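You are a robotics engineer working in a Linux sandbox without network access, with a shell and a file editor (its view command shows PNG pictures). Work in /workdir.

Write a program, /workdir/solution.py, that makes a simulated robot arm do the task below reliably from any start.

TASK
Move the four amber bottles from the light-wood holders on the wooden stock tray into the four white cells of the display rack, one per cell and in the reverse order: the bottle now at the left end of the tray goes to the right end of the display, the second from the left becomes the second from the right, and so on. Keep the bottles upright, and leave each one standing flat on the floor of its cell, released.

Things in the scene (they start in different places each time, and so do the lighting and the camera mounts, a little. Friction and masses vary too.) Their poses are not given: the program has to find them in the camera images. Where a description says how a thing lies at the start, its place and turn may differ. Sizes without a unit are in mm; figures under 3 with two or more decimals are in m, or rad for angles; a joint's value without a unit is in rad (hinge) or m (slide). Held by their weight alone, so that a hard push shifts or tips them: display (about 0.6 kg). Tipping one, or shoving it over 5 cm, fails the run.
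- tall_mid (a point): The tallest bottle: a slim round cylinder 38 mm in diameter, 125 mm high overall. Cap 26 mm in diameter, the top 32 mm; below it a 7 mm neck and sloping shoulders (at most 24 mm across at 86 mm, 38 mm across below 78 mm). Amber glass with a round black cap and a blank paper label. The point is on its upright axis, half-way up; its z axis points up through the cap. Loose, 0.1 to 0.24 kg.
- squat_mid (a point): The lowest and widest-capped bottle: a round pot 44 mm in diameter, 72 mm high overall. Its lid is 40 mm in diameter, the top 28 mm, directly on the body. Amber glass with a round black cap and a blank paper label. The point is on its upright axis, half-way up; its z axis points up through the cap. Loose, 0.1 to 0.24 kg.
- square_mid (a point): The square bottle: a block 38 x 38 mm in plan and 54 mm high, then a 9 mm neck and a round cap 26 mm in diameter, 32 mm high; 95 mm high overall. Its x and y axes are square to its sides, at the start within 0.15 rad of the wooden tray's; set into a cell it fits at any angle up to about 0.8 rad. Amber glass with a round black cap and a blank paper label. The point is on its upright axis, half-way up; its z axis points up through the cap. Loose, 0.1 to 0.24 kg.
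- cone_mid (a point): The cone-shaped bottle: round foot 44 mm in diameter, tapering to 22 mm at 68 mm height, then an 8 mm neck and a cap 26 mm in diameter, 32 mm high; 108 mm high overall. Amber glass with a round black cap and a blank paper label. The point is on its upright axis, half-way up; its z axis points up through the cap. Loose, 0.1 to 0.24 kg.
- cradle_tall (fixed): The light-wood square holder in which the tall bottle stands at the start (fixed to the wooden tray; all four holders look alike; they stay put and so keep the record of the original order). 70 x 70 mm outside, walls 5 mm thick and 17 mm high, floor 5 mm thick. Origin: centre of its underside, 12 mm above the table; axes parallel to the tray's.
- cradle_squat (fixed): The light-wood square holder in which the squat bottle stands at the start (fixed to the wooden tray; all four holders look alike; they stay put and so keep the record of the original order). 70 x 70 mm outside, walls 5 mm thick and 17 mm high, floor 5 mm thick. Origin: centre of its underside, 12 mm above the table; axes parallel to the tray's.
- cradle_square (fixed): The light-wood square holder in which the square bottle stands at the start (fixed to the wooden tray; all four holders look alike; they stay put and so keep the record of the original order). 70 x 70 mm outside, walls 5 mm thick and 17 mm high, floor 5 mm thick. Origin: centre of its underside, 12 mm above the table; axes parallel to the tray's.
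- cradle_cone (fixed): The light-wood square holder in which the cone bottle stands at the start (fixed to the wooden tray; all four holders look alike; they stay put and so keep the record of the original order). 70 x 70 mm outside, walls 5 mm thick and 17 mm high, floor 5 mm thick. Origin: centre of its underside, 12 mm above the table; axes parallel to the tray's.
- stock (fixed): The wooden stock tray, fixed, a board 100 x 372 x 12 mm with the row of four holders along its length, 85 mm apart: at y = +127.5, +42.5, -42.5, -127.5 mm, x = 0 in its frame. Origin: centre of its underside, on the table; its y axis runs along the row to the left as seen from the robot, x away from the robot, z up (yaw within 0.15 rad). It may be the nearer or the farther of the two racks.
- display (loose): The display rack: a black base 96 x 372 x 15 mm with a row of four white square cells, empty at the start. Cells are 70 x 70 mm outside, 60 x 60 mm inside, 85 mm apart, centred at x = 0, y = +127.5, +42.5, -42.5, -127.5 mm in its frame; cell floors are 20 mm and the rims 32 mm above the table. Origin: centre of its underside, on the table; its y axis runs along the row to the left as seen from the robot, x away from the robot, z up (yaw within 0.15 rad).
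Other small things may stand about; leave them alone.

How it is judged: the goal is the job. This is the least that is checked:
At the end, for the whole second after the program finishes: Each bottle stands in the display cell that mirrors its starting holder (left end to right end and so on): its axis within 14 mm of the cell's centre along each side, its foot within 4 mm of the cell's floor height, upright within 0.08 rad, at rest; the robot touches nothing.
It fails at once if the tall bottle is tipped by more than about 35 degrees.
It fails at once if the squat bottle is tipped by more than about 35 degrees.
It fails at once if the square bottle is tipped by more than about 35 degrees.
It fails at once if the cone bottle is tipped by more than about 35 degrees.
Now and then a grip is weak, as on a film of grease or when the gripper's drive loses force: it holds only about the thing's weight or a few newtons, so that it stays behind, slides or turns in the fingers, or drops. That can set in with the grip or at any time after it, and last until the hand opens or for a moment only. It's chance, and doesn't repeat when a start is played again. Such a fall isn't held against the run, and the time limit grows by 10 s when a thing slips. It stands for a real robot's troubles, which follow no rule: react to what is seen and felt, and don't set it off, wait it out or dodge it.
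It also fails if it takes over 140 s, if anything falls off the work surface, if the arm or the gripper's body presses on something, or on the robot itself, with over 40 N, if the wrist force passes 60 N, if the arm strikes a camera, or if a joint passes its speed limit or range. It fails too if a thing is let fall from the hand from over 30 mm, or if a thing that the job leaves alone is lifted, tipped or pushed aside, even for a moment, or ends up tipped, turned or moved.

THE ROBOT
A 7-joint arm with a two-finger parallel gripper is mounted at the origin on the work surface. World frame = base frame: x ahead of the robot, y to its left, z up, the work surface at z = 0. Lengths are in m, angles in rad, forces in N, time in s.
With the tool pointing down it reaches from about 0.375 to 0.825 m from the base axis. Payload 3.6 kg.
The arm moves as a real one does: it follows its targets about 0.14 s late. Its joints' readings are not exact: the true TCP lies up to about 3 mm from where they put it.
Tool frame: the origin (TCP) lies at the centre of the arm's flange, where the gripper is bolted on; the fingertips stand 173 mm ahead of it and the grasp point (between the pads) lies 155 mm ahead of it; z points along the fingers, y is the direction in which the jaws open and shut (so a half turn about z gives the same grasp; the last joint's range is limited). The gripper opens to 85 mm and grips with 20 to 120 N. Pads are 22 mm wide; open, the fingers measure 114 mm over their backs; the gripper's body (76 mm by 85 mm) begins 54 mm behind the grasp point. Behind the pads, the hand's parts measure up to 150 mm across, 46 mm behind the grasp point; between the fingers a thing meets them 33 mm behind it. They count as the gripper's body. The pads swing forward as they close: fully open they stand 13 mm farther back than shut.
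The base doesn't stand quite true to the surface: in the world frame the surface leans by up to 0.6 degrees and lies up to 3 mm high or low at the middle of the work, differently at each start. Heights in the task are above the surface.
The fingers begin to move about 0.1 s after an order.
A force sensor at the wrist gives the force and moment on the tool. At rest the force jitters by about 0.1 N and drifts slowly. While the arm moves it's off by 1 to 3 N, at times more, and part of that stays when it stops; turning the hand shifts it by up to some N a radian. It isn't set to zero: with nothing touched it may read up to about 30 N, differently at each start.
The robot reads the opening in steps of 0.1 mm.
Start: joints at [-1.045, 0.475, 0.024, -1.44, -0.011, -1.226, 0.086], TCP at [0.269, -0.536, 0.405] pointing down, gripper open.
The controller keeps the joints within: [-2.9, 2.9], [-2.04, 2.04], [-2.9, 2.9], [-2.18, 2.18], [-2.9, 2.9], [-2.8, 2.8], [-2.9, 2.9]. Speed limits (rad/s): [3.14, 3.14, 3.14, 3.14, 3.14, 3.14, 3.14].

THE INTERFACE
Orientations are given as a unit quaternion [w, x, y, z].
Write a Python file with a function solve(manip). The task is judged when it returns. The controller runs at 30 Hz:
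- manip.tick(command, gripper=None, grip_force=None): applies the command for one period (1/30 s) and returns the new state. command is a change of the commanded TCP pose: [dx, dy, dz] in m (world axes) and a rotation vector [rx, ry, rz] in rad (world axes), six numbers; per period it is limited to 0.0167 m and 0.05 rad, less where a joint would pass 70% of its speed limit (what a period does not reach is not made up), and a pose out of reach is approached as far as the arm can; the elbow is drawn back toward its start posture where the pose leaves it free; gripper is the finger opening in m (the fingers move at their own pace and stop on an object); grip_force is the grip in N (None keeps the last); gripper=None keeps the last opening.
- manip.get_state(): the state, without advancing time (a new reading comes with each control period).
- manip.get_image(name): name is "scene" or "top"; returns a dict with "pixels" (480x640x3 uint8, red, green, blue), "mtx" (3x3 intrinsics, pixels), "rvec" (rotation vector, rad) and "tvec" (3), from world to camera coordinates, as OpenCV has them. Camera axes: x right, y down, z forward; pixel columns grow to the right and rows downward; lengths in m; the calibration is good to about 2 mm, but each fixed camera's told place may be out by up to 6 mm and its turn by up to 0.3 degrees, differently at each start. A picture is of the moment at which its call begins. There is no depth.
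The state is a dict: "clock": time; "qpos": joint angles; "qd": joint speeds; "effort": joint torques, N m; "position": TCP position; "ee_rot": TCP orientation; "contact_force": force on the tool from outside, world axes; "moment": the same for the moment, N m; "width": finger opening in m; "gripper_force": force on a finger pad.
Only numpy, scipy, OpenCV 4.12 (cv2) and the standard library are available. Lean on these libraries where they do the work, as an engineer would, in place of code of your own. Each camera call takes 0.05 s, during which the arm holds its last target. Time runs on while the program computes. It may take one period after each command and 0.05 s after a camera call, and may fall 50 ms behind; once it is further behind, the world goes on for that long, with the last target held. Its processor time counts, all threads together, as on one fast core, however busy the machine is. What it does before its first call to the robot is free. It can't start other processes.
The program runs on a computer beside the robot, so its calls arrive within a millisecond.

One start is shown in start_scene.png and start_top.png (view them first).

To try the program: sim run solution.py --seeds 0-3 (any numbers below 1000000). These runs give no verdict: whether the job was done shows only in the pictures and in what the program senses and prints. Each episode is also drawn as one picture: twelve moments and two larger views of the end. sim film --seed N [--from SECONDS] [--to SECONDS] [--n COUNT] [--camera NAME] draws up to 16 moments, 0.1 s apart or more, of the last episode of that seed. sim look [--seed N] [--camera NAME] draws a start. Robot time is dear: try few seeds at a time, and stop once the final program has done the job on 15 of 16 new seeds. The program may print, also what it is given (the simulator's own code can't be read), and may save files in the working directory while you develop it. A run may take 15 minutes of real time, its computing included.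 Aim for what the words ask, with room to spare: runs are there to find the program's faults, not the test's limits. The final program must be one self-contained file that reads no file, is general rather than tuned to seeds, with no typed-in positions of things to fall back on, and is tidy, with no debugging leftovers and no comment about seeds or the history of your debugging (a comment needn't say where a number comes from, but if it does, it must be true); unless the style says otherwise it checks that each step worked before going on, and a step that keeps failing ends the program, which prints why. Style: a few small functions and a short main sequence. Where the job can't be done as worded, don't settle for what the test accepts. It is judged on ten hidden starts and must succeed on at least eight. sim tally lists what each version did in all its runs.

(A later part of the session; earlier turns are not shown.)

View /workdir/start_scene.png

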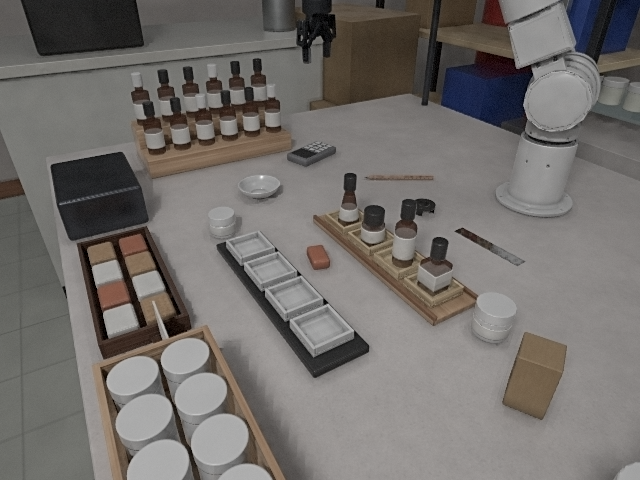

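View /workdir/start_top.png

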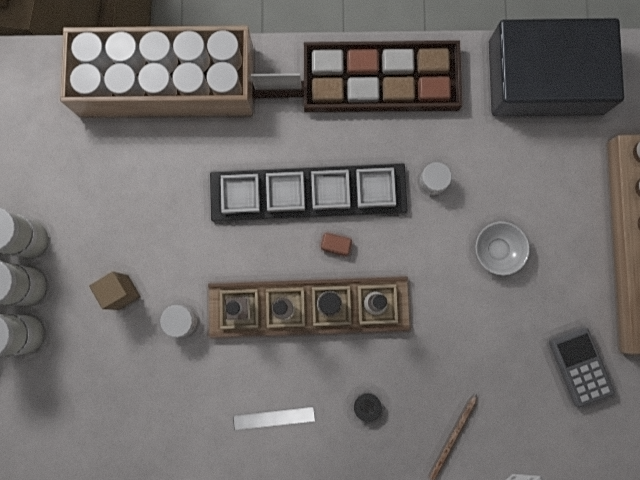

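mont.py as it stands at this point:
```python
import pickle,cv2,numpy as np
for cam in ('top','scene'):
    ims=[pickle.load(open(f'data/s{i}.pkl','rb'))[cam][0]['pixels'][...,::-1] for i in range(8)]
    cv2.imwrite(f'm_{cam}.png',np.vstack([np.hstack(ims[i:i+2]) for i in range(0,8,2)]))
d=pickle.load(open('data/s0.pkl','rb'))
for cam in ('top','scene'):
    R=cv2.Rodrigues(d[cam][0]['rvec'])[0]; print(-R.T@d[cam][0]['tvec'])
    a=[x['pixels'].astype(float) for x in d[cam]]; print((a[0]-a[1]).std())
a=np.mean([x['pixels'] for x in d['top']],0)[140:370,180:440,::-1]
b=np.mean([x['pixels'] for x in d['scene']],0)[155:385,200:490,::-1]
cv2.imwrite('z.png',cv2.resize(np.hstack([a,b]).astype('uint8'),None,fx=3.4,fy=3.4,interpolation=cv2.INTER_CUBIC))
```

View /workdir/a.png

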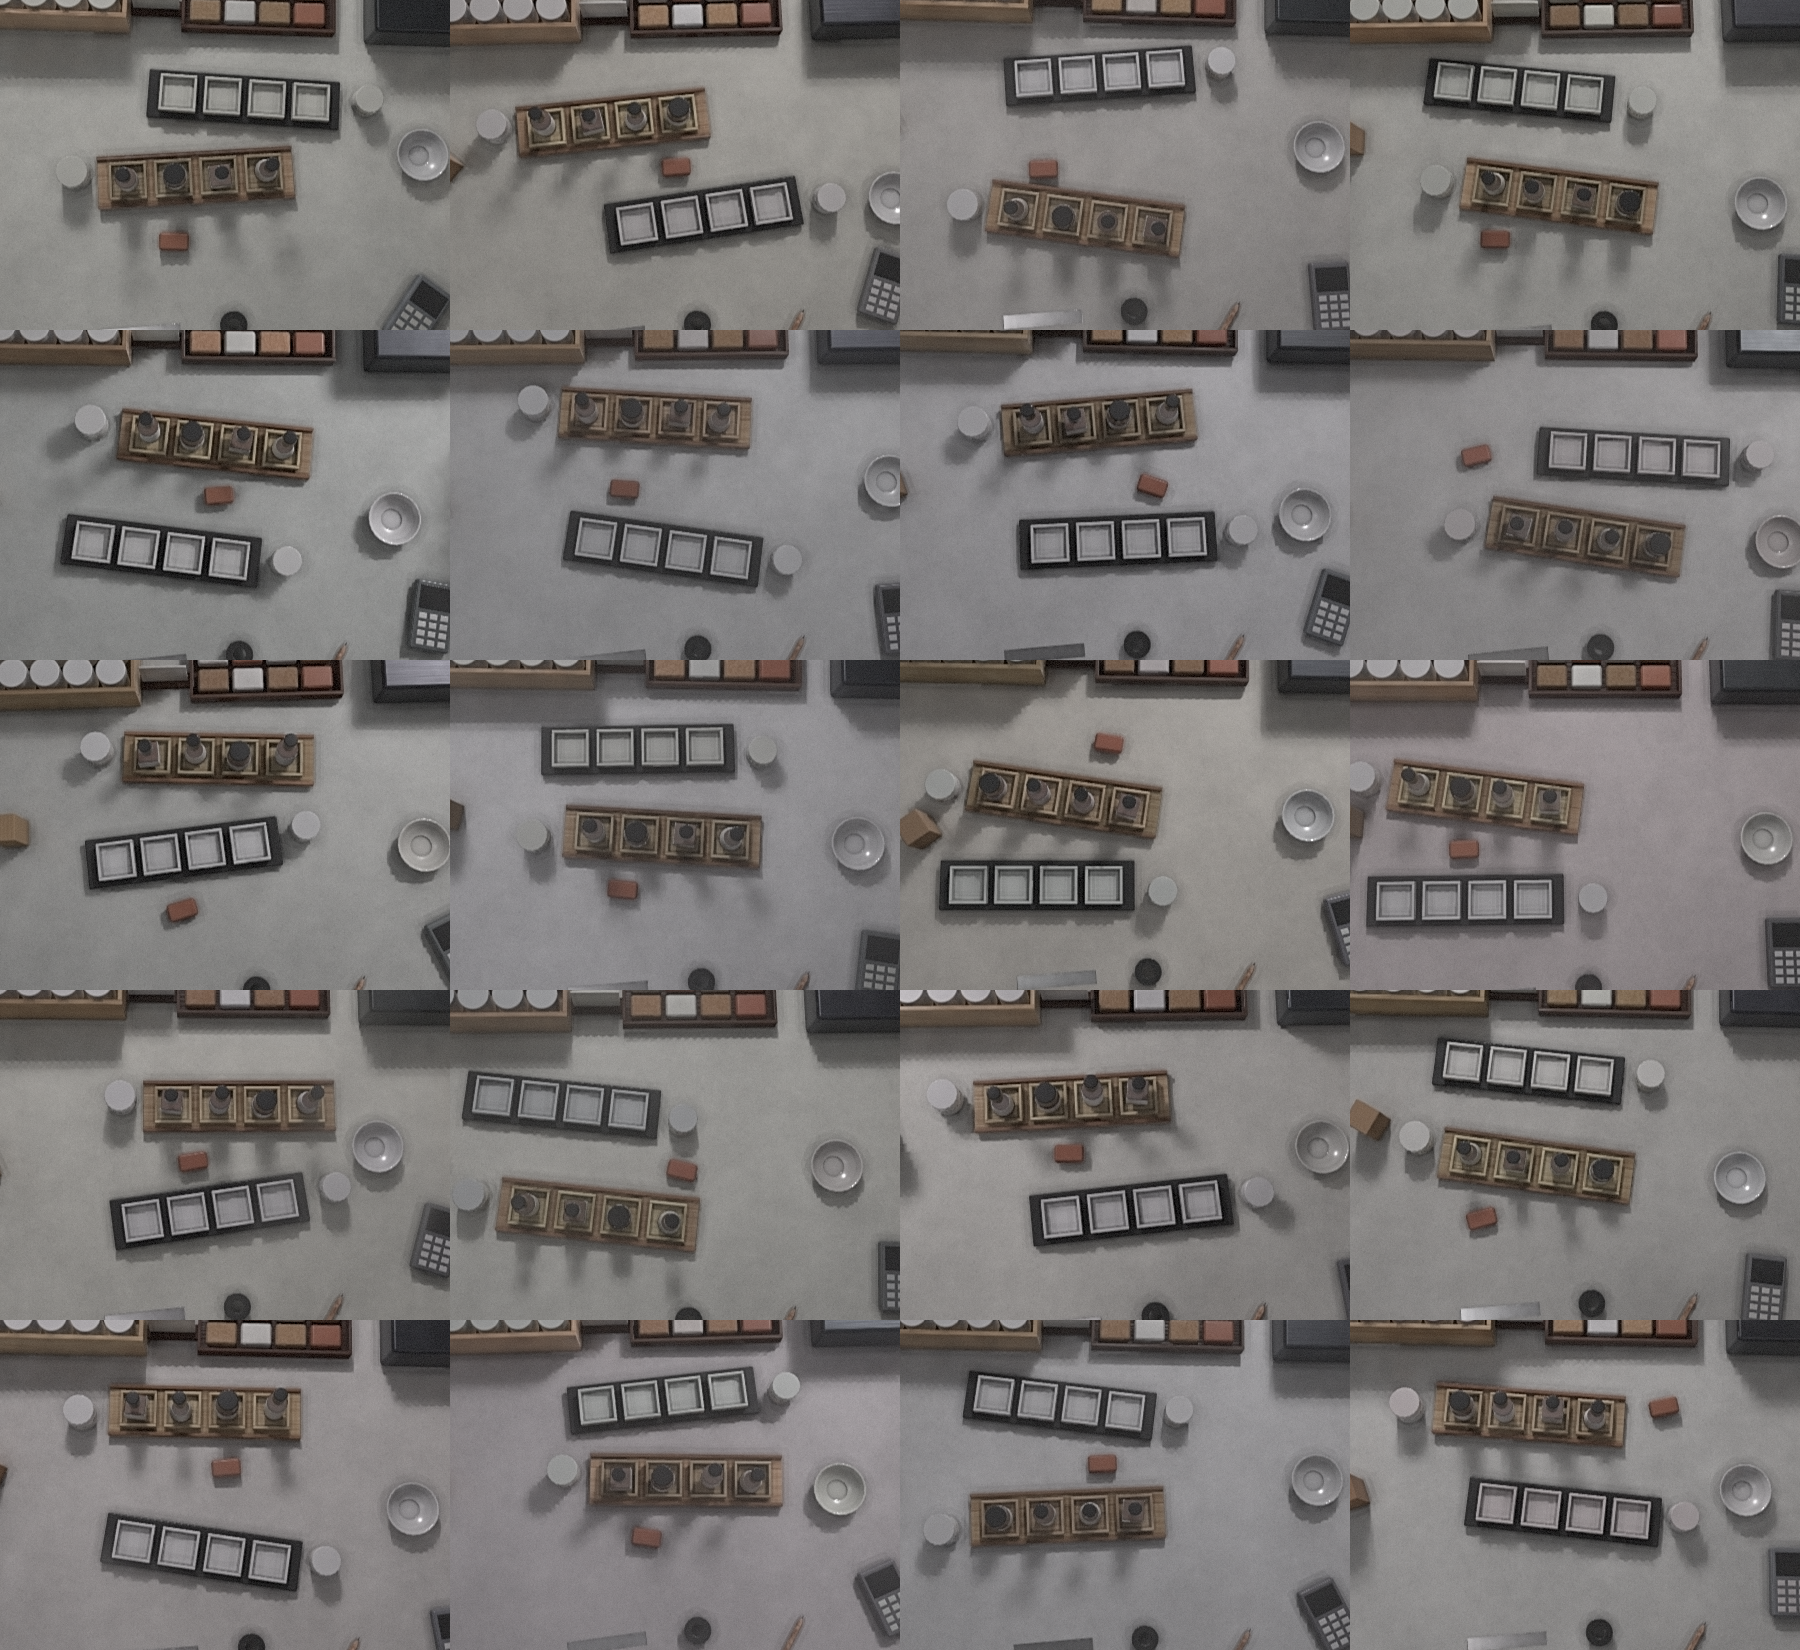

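```bash
cd /workdir; cat > per.py <<'E'
from collections import namedtuple
from itertools import permutations
import cv2
import numpy as np
from scipy.ndimage import map_coordinates
from scipy.optimize import minimize, linear_sum_assignment
from scipy.spatial.transform import Rotation
cv2.setNumThreads(1)
Kind = namedtuple("Kind", "name height cap_width cap_height")
KINDS = [Kind("tall", .125, .026, .032), Kind("cone", .108, .026, .032),
         Kind("square", .095, .026, .032), Kind("squat", .072, .040, .028)]
Rack = namedtuple("Rack", "slots yaw")
SLOT_Y = np.array([.1275, .0425, -.0425, -.1275])
HOLDER_FLOOR, HOLDER_RIM, CELL_FLOOR, CELL_RIM = .017, .029, .020, .032
MAP_X, MAP_Y = np.arange(.28, .86, .002), np.arange(-.44, .44, .002)

def grid(*axes):
    return np.stack(np.meshgrid(*axes, indexing="ij"), -1)
def span(half, step):
    return np.arange(-half, half + step / 2, step)
def turn(yaw):
    return Rotation.from_euler("z", yaw)

class View:
    def __init__(self, shots, shift=np.zeros(3)):
        self.rgb = np.mean([s["pixels"] for s in shots], axis=0, dtype=np.float32)
        self.light = np.log(self.rgb[..., 0] + 8)
        self.mtx, self.rot = shots[0]["mtx"], cv2.Rodrigues(shots[0]["rvec"])[0]
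        self.centre = -self.rot.T @ np.ravel(shots[0]["tvec"]) - shift
    def project(self, points):
        p = (points - self.centre) @ (self.mtx @ self.rot).T
        return p[..., :2] / p[..., 2:]
    def sample(self, image, uv):
        return map_coordinates(image, [uv[..., 1], uv[..., 0]], order=1, mode="nearest")
    def plan(self, image, z):
        return self.sample(image, self.project(grid(MAP_X, MAP_Y, [z])[:, :, 0]))

def rim_points(x, y, yaw, z, half):
    t = np.linspace(-.027, .027, 12)
    side = np.c_[np.full(12, half), t, np.zeros(12)]
    ring = np.vstack([turn(k * np.pi / 2).apply(side) for k in range(4)])
    return turn(yaw).apply(np.vstack([ring + [0, s, 0] for s in SLOT_Y])) + [x, y, z]

def find_rack(top, wooden):
    z = HOLDER_RIM if wooden else CELL_RIM
    light = top.plan(top.light, z)
    ridges = np.clip(light - cv2.GaussianBlur(light, None, 2.5), -.15, .15)
    warmth = cv2.blur(top.plan(top.light - np.log(top.rgb[..., 2] + 8), z), (120, 30))
    allowed = (warmth - np.median(warmth) > .15) == wooden
    best = (0,)
    for yaw in span(.2, .02):
        template = np.zeros((81, 181), np.float32)
        for half,w in ((.0325,1),):
            ij = np.rint(rim_points(0, 0, yaw, 0, half)[:, :2] / .002).astype(int) + [40, 90]
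            template[ij[:, 0], ij[:, 1]] = w
        score = cv2.filter2D(ridges, -1, template / template.sum()) * allowed
        i, j = np.unravel_index(score.argmax(), score.shape)
        best = max(best, (score[i, j], MAP_X[i], MAP_Y[j], yaw))
    def cost(p):
        inner, rim, outer = (top.sample(top.light, top.project(rim_points(*p[:3], z+p[3], half))) for half in (.028, .0325, .037))
        return -np.tanh(4*(rim - inner)).mean() - np.tanh(4*(rim - outer)).mean()
    p0=np.r_[best[1:],0]
    fit = minimize(cost, p0, method="Nelder-Mead", options=dict(initial_simplex=p0+np.vstack([np.zeros(4),np.diag([.002,.002,.01,.005])]), xatol=1e-4, fatol=1e-3))
    x, y, yaw, dz = fit.x
    print('  rack',wooden,np.round(best,3),fit.x.round(4),round(fit.fun,2),fit.nfev)
    return Rack(turn(yaw).apply(np.outer(SLOT_Y, [0, 1, 0])) + [x, y, z], yaw)

def cap_match(view, kind, feet):
    """How well a dark cap's outline fits for bottles standing at each of the points `feet`."""
    ref = feet.reshape(-1, 3).mean(0)
    a = np.linspace(0, 2 * np.pi, 48)
    rims = np.vstack([np.c_[np.cos(a) * kind.cap_width / 2, np.sin(a) * kind.cap_width / 2, np.full(48, z)] for z in (0, -kind.cap_height)])
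    up = [0, 0, kind.height]
    hull = cv2.convexHull(np.float32(view.project(ref + up + rims) - view.project(ref + up)))[:, 0]
    hull = np.vstack([hull, hull[0]])
    run = np.r_[0, np.cumsum(np.linalg.norm(np.diff(hull, axis=0), axis=1))]
    at = np.linspace(0, run[-1], 32, endpoint=False)
    edge = np.c_[np.interp(at, run, hull[:, 0]), np.interp(at, run, hull[:, 1])]
    tangent = np.roll(edge, -1, 0) - np.roll(edge, 1, 0)
    normal = tangent[:, ::-1] * [1, -1] / np.linalg.norm(tangent, axis=1, keepdims=True)
    uv = view.project(feet + up)[..., None, :] + edge
    inside, outside = view.sample(view.light, uv - 1.2*normal), view.sample(view.light, uv + 1.2*normal)
    return np.tanh(3 * (outside - inside)).mean(-1)

def identify(top, scene, tray):
    near = grid(span(.011, .001), span(.011, .001), [HOLDER_FLOOR-HOLDER_RIM]).reshape(-1, 3)
    shifts = grid(span(.024, .001), span(.024, .001), [0]).reshape(-1, 3) @ scene.rot
    feet, score = np.zeros((4, 4, 3)), np.zeros((4, 4, len(shifts))); ts=np.zeros((4,4))
    for i, slot in enumerate(tray.slots):
        for k, kind in enumerate(KINDS):
            match = cap_match(top, kind, slot + near)
            feet[i, k] = slot + near[match.argmax()]; ts[i,k]=match.max()
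            score[i, k] = match.max() + cap_match(scene, kind, feet[i, k] + shifts)
    res = sorted([(score[range(4), p].sum(0).max(), p) for p in permutations(range(4))])[::-1]
    order=res[0][1]
    j=score[range(4), order].sum(0).argmax()
    print('  ',[KINDS[k].name for k in order],'margin %.2f'%(res[0][0]-res[1][0]),'top',ts[range(4),order].round(2),'scene',(score[range(4),order,j]-ts[range(4),order]).round(2),'shift',(scene.rot@shifts[j]*1000).round(), ((feet[range(4),order]-tray.slots)[:,:2]*1000).round().ravel())
    return order, feet[range(4),order], shifts[j]
E
cat > t.py <<'E'
from per import *
import pickle,time
T=[];S=[];C=[]
for i in range(28):
    d=pickle.load(open(f'data/s{i}.pkl','rb')); t0=time.time(); print(i)
    top,sc=View(d['top']),View(d['scene'])
    tray,disp=find_rack(top,True),find_rack(top,False); t1=time.time()
    order,feet,sh=identify(top,sc,tray); 
    if i<2: print(t1-t0,time.time()-t1)
    sc=View(d['scene'],sh)
    for v,L in ((top,T),(sc,S)):
        c=v.project(feet.mean(0)+[0,0,.06]); a=cv2.resize(cv2.getRectSubPix(v.rgb,(200,130),tuple(c)),None,fx=2.2,fy=2.2).astype('uint8')[...,::-1].copy()
        f=lambda p:((v.project(p)-c)*2.2+[219.5,142.5]).round().astype(int)
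        for k,p in zip(order,feet):
            cv2.circle(a,f(p+[0,0,KINDS[k].height]),2,(0,255,0),-1); cv2.putText(a,KINDS[k].name,f(p+[0,0,KINDS[k].height])+[8,-12],0,.45,(0,255,255))
        L.append(a)
    g=cv2.GaussianBlur(top.plan(top.light,.03),None,1.); e=np.hypot(cv2.Sobel(g,5,1,0),cv2.Sobel(g,5,0,1))/8
    C.append(np.clip(e*4000,0,255).astype('uint8')[::-1,::-1])
for n,L in (('a',T),('b',S),('c',C)): cv2.imwrite(n+'.png',np.vstack([np.hstack(L[i:i+4]) for i in range(0,28,4)]))
E
python3 t.py
```

View /workdir/b.png

View /workdir/c.png

```text
0
  rack True [ 0.143  0.458 -0.03  -0.16 ] [ 0.4574 -0.0303 -0.1504  0.002 ] -1.87 119
  rack False [0.15  0.668 0.06  0.06 ] [0.6663 0.0585 0.0639 0.0055] -1.89 103
   ['tall', 'square', 'squat', 'cone'] margin 0.57 top [0.81 0.85 0.79 0.69] scene [0.69 0.59 0.54 0.44] shift [ 7. -7.  0.] [ 8.  4.  0. -2. -1. -2.  7. -7.]
0.40189528465270996 0.13675451278686523
1
  rack True [0.144 0.578 0.078 0.14 ] [ 0.579   0.0777  0.1333 -0.0043] -1.83 91
  rack False [ 0.15   0.402  0.118 -0.02 ] [ 0.4026  0.1178 -0.0266 -0.0054] -1.94 127
   ['squat', 'tall', 'cone', 'square'] margin 0.12 top [0.74 0.47 0.53 0.55] scene [0.44 0.48 0.06 0.85] shift [-8.  5. -0.] [ -2.  -5.   6.   2. -10.  -6.   0.   6.]
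0.3750894069671631 0.10567188262939453
2
  rack True [ 0.145  0.512 -0.06  -0.12 ] [ 0.5128 -0.0597 -0.1248  0.0028] -1.83 82
  rack False [ 0.15   0.714 -0.004 -0.14 ] [ 0.7144 -0.0045 -0.1355  0.0025] -1.88 93
   ['cone', 'tall', 'square', 'squat'] margin 0.06 top [0.69 0.62 0.73 0.74] scene [0.48 0.83 0.23 0.6 ] shift [11.  8. -0.] [ 5.  0.  3.  0.  8. -8. -4.  5.]
3
  rack True [ 0.134  0.654 -0.094  0.02 ] [ 6.539e-01 -9.440e-02  2.250e-02  3.000e-04] -1.58 98
  rack False [ 0.15   0.494 -0.146 -0.1  ] [ 0.4957 -0.146  -0.1022 -0.0018] -1.91 107
   ['tall', 'cone', 'squat', 'square'] margin 0.70 top [0.59 0.49 0.74 0.73] scene [0.52 0.4  0.35 0.88] shift [5. 5. 0.] [ 4.  3.  0. -3. -5. -4. -2.  0.]
4
  rack True [ 0.143  0.446  0.044 -0.12 ] [ 0.4461  0.0442 -0.1285 -0.0026] -1.83 80
  rack False [ 0.15   0.676  0.03  -0.1  ] [ 0.6783  0.0294 -0.1018 -0.0028] -1.88 97
   ['cone', 'square', 'squat', 'tall'] margin 0.53 top [0.65 0.75 0.77 0.68] scene [0.71 0.67 0.63 0.85] shift [-2. -4. -0.] [ 0.  0. -1.  6. -2.  2.  0.  4.]
5
  rack True [ 0.136  0.566  0.034 -0.06 ] [ 0.5669  0.0329 -0.0687 -0.0052] -1.8 96
  rack False [ 0.15   0.42   0.114 -0.14 ] [ 0.4217  0.115  -0.1403 -0.0049] -1.94 115
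   ['square', 'cone', 'squat', 'tall'] margin 0.16 top [0.74 0.65 0.79 0.67] scene [0.26 0.47 0.47 0.92] shift [-3.  0. -0.] [ 3.  3.  1.  6. -1. -3. -2.  2.]
6
  rack True [ 0.134  0.468 -0.068 -0.04 ] [ 0.467  -0.0685 -0.034   0.0028] -1.77 87
  rack False [ 0.15   0.672 -0.066 -0.04 ] [ 0.6721 -0.0655 -0.0474 -0.0025] -1.89 136
   ['tall', 'squat', 'cone', 'square'] margin 0.21 top [0.56 0.67 0.59 0.53] scene [0.74 0.69 0.25 0.57] shift [-3.  1. -0.] [ 0.  6. -1. -2.  2.  2.  0. -5.]
7
  rack True [ 0.139  0.608  0.104 -0.08 ] [ 0.6071  0.1036 -0.0807  0.0064] -1.81 101
  rack False [0.15  0.44  0.092 0.1  ] [0.4409 0.0911 0.0991 0.0008] -1.92 78
   ['squat', 'cone', 'tall', 'square'] margin 0.44 top [0.86 0.71 0.68 0.68] scene [0.25 0.55 0.6  0.65] shift [ 5. -1.  0.] [-2. -3.  9.  0.  5.  5.  2. -3.]
8
  rack True [ 0.133  0.528 -0.01   0.08 ] [ 0.5274 -0.0091  0.0854  0.0032] -1.75 86
  rack False [ 0.15   0.682 -0.098 -0.04 ] [ 0.6825 -0.0981 -0.0405 -0.    ] -1.9 107
   ['tall', 'squat', 'square', 'cone'] margin 0.43 top [0.52 0.72 0.56 0.71] scene [0.7  0.67 0.81 0.61] shift [-1.  3.  0.] [ 4.  3. -1. -3. -5. -2.  7. -5.]
9
  rack True [0.138 0.65  0.07  0.08 ] [ 0.6497  0.0694  0.0804 -0.003 ] -1.81 121
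  rack False [ 0.15   0.466 -0.1    0.12 ] [ 0.4664 -0.0999  0.123  -0.0007] -1.94 76
   ['tall', 'square', 'cone', 'squat'] margin 0.39 top [0.55 0.57 0.6  0.73] scene [0.78 0.52 0.77 0.48] shift [ 8.  2. -0.] [ 2.  2. -2. -4. -4. -1. -6.  3.]
10
  rack True [ 0.141  0.428  0.014 -0.1  ] [ 4.281e-01  1.320e-02 -1.088e-01  4.000e-04] -1.8 97
  rack False [ 0.15   0.706 -0.008  0.1  ] [ 0.7069 -0.007   0.0976 -0.0013] -1.87 110
   ['cone', 'squat', 'tall', 'square'] margin 0.57 top [0.55 0.66 0.68 0.6 ] scene [0.58 0.64 0.75 0.73] shift [3. 1. 0.] [ 0.  4. -4. -3. -2.  0. -3. -8.]
11
  rack True [ 0.147  0.49  -0.002 -0.14 ] [ 0.4907 -0.0023 -0.1412 -0.0047] -1.81 87
  rack False [ 0.15   0.7    0.074 -0.1  ] [ 0.7006  0.0741 -0.1074 -0.0048] -1.88 117
   ['cone', 'tall', 'square', 'squat'] margin 0.42 top [0.78 0.57 0.54 0.75] scene [0.76 0.77 0.43 0.65] shift [-4.  4.  0.] [ 6.  0.  2.  6. -4. -2.  3. -5.]
12
  rack True [ 0.13   0.652 -0.034 -0.1  ] [ 0.6525 -0.0349 -0.0993  0.0011] -1.76 84
  rack False [ 0.15   0.446  0.066 -0.12 ] [ 0.4463  0.0659 -0.1181 -0.0066] -1.94 123
   ['tall', 'squat', 'square', 'cone'] margin 0.31 top [0.57 0.66 0.58 0.57] scene [0.16 0.19 0.59 0.77] shift [ 8.  2. -0.] [ 2.  4. -3.  3.  8. -6.  7. -5.]
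13
  rack True [ 0.131  0.702 -0.006 -0.08 ] [ 0.7009 -0.0066 -0.073   0.0022] -1.7 80
  rack False [ 0.148  0.448 -0.018 -0.14 ] [ 0.4471 -0.0191 -0.1494  0.0024] -1.92 112
   ['tall', 'squat', 'square', 'cone'] margin 0.65 top [0.58 0.7  0.5  0.49] scene [0.51 0.33 0.72 0.85] shift [ 8. -2. -0.] [-3.  2. -5.  2. -1. -4. -4.  4.]
14
  rack True [0.131 0.67  0.    0.12 ] [0.6703 0.0009 0.1154 0.0032] -1.72 73
  rack False [ 0.15   0.446 -0.04   0.06 ] [ 4.452e-01 -4.050e-02  6.780e-02  3.000e-04] -1.93 86
   ['tall', 'square', 'squat', 'cone'] margin 0.16 top [0.59 0.71 0.57 0.55] scene [0.66 0.56 0.38 0.08] shift [ 0.  4. -0.] [ 7. -4. -1.  3.  7.  5. 10. -5.]
15
  rack True [ 0.141  0.462 -0.052 -0.14 ] [ 0.4616 -0.051  -0.1338 -0.0012] -1.82 70
  rack False [ 0.15   0.618 -0.142 -0.04 ] [ 0.6185 -0.143  -0.0464 -0.0049] -1.87 118
   ['square', 'tall', 'cone', 'squat'] margin 0.75 top [0.55 0.58 0.69 0.51] scene [0.8  0.49 0.86 0.64] shift [ 0.  6. -0.] [-2. -1.  5. -3. -2.  0. -2. -2.]
16
  rack True [ 0.13   0.694 -0.028 -0.04 ] [ 0.6928 -0.0275 -0.0446  0.0039] -1.78 93
  rack False [0.15  0.51  0.042 0.1  ] [ 0.5109  0.0434  0.1038 -0.0028] -1.93 91
   ['square', 'cone', 'squat', 'tall'] margin 0.47 top [0.61 0.62 0.73 0.52] scene [0.54 0.52 0.46 0.79] shift [ 2. 11.  0.] [-3.  8.  5.  3. -5.  5.  4. -1.]
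17
  rack True [ 0.145  0.516  0.    -0.04 ] [ 0.5166 -0.0006 -0.0405  0.0007] -1.82 93
  rack False [0.15  0.684 0.048 0.04 ] [ 0.6854  0.0488  0.0307 -0.0038] -1.87 99
   ['tall', 'squat', 'square', 'cone'] margin 0.59 top [0.59 0.55 0.53 0.71] scene [0.32 0.4  0.71 0.91] shift [-7.  2.  0.] [ 4.  0. -3.  3.  7.  0.  6. -6.]
18
  rack True [ 0.138  0.58   0.088 -0.12 ] [ 0.58    0.0868 -0.1266 -0.0035] -1.83 110
  rack False [0.15  0.412 0.132 0.02 ] [ 0.4129  0.1319  0.0245 -0.0007] -1.93 115
   ['squat', 'tall', 'cone', 'square'] margin 0.26 top [0.6  0.61 0.69 0.68] scene [0.21 0.2  0.64 0.73] shift [ 5.  2. -0.] [-4.  3. -3.  1.  1.  6.  2.  1.]
19
  rack True [ 0.134  0.618  0.118 -0.14 ] [ 0.618   0.1186 -0.1294 -0.0016] -1.75 98
  rack False [0.15  0.42  0.152 0.02 ] [ 0.4204  0.1524  0.0156 -0.0035] -1.92 105
   ['cone', 'squat', 'tall', 'square'] margin 0.22 top [0.56 0.71 0.59 0.68] scene [0.43 0.51 0.72 0.57] shift [ 3. -1. -0.] [ 1. -2. -4. -6. -2.  4.  3.  2.]
20
  rack True [ 0.134  0.636 -0.096 -0.   ] [ 0.6346 -0.0955  0.0087  0.0072] -1.71 101
  rack False [ 0.15   0.434 -0.038  0.14 ] [ 0.4333 -0.0382  0.1472  0.0057] -1.91 119
   ['square', 'tall', 'squat', 'cone'] margin 0.49 top [0.6  0.49 0.69 0.45] scene [0.63 0.54 0.18 0.79] shift [10. -1.  0.] [10.  2.  6. -3. -6.  0. 10. -9.]
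21
  rack True [ 0.135  0.458  0.086 -0.12 ] [ 0.4588  0.0858 -0.1249  0.0099] -1.8 90
  rack False [ 0.15   0.668  0.154 -0.12 ] [ 0.6683  0.1531 -0.1177  0.004 ] -1.88 115
   ['tall', 'square', 'squat', 'cone'] margin 0.87 top [0.45 0.63 0.73 0.75] scene [0.83 0.74 0.51 0.84] shift [-1. -7. -0.] [ 1.  1. -1.  0. -4.  3. -4. -2.]
22
  rack True [0.123 0.652 0.066 0.04 ] [0.6524 0.0659 0.0424 0.0027] -1.68 84
  rack False [ 0.15   0.446 -0.044  0.1  ] [ 0.446  -0.0437  0.0983 -0.0013] -1.93 81
   ['cone', 'squat', 'tall', 'square'] margin 0.08 top [0.58 0.68 0.68 0.61] scene [0.47 0.53 0.58 0.17] shift [5. 8. 0.] [-5.  1. -2. -4.  5.  0. 11.  2.]
23
  rack True [ 0.146  0.512  0.022 -0.12 ] [ 0.5131  0.0226 -0.1217  0.0026] -1.91 89
  rack False [ 0.15   0.7    0.042 -0.08 ] [ 0.6996  0.041  -0.0886  0.0045] -1.89 115
   ['cone', 'square', 'tall', 'squat'] margin 0.40 top [0.87 0.57 0.69 0.76] scene [0.61 0.62 0.65 0.29] shift [10.  1. -0.] [ 6.  3.  5.  0.  5. -3.  2.  5.]
24
  rack True [ 0.123  0.692  0.02  -0.   ] [ 0.6928  0.0209  0.0034 -0.0009] -1.62 71
  rack False [ 0.15   0.424  0.02  -0.12 ] [ 0.4237  0.0199 -0.1224 -0.0028] -1.92 93
   ['cone', 'square', 'squat', 'tall'] margin 0.08 top [0.64 0.55 0.64 0.64] scene [0.43 0.03 0.4  0.85] shift [-6.  3. -0.] [ 1.  3.  6.  4. -1.  0.  2. -6.]
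25
  rack True [ 0.137  0.536 -0.07  -0.04 ] [ 0.5375 -0.0711 -0.036  -0.0073] -1.8 90
  rack False [ 0.149  0.694 -0.03   0.08 ] [ 0.6976 -0.03    0.09   -0.0104] -1.88 110
   ['square', 'squat', 'tall', 'cone'] margin 0.12 top [0.48 0.63 0.55 0.5 ] scene [0.77 0.69 0.31 0.  ] shift [-3.  5.  0.] [-6. -3. -7.  3.  1. -5.  1.  0.]
26
  rack True [0.142 0.476 0.068 0.06 ] [ 0.4775  0.0682  0.0596 -0.0054] -1.82 118
  rack False [ 0.15   0.692  0.088 -0.1  ] [ 0.6942  0.0887 -0.1032 -0.0074] -1.89 88
   ['squat', 'tall', 'cone', 'square'] margin 0.50 top [0.71 0.52 0.78 0.59] scene [0.35 0.78 0.62 0.89] shift [-6. 10.  0.] [-2. -4.  1. -1. -3.  0.  1.  4.]
27
  rack True [ 0.126  0.674  0.054 -0.06 ] [ 0.6721  0.0543 -0.0529  0.0045] -1.72 104
  rack False [ 0.149  0.484 -0.016 -0.08 ] [ 4.847e-01 -1.630e-02 -8.910e-02  3.000e-04] -1.91 113
   ['squat', 'tall', 'square', 'cone'] margin 0.36 top [0.7  0.67 0.69 0.6 ] scene [0.18 0.71 0.47 0.79] shift [8. 3. 0.] [-4. -3. -1.  5. 11. -2.  0.  0.]
```

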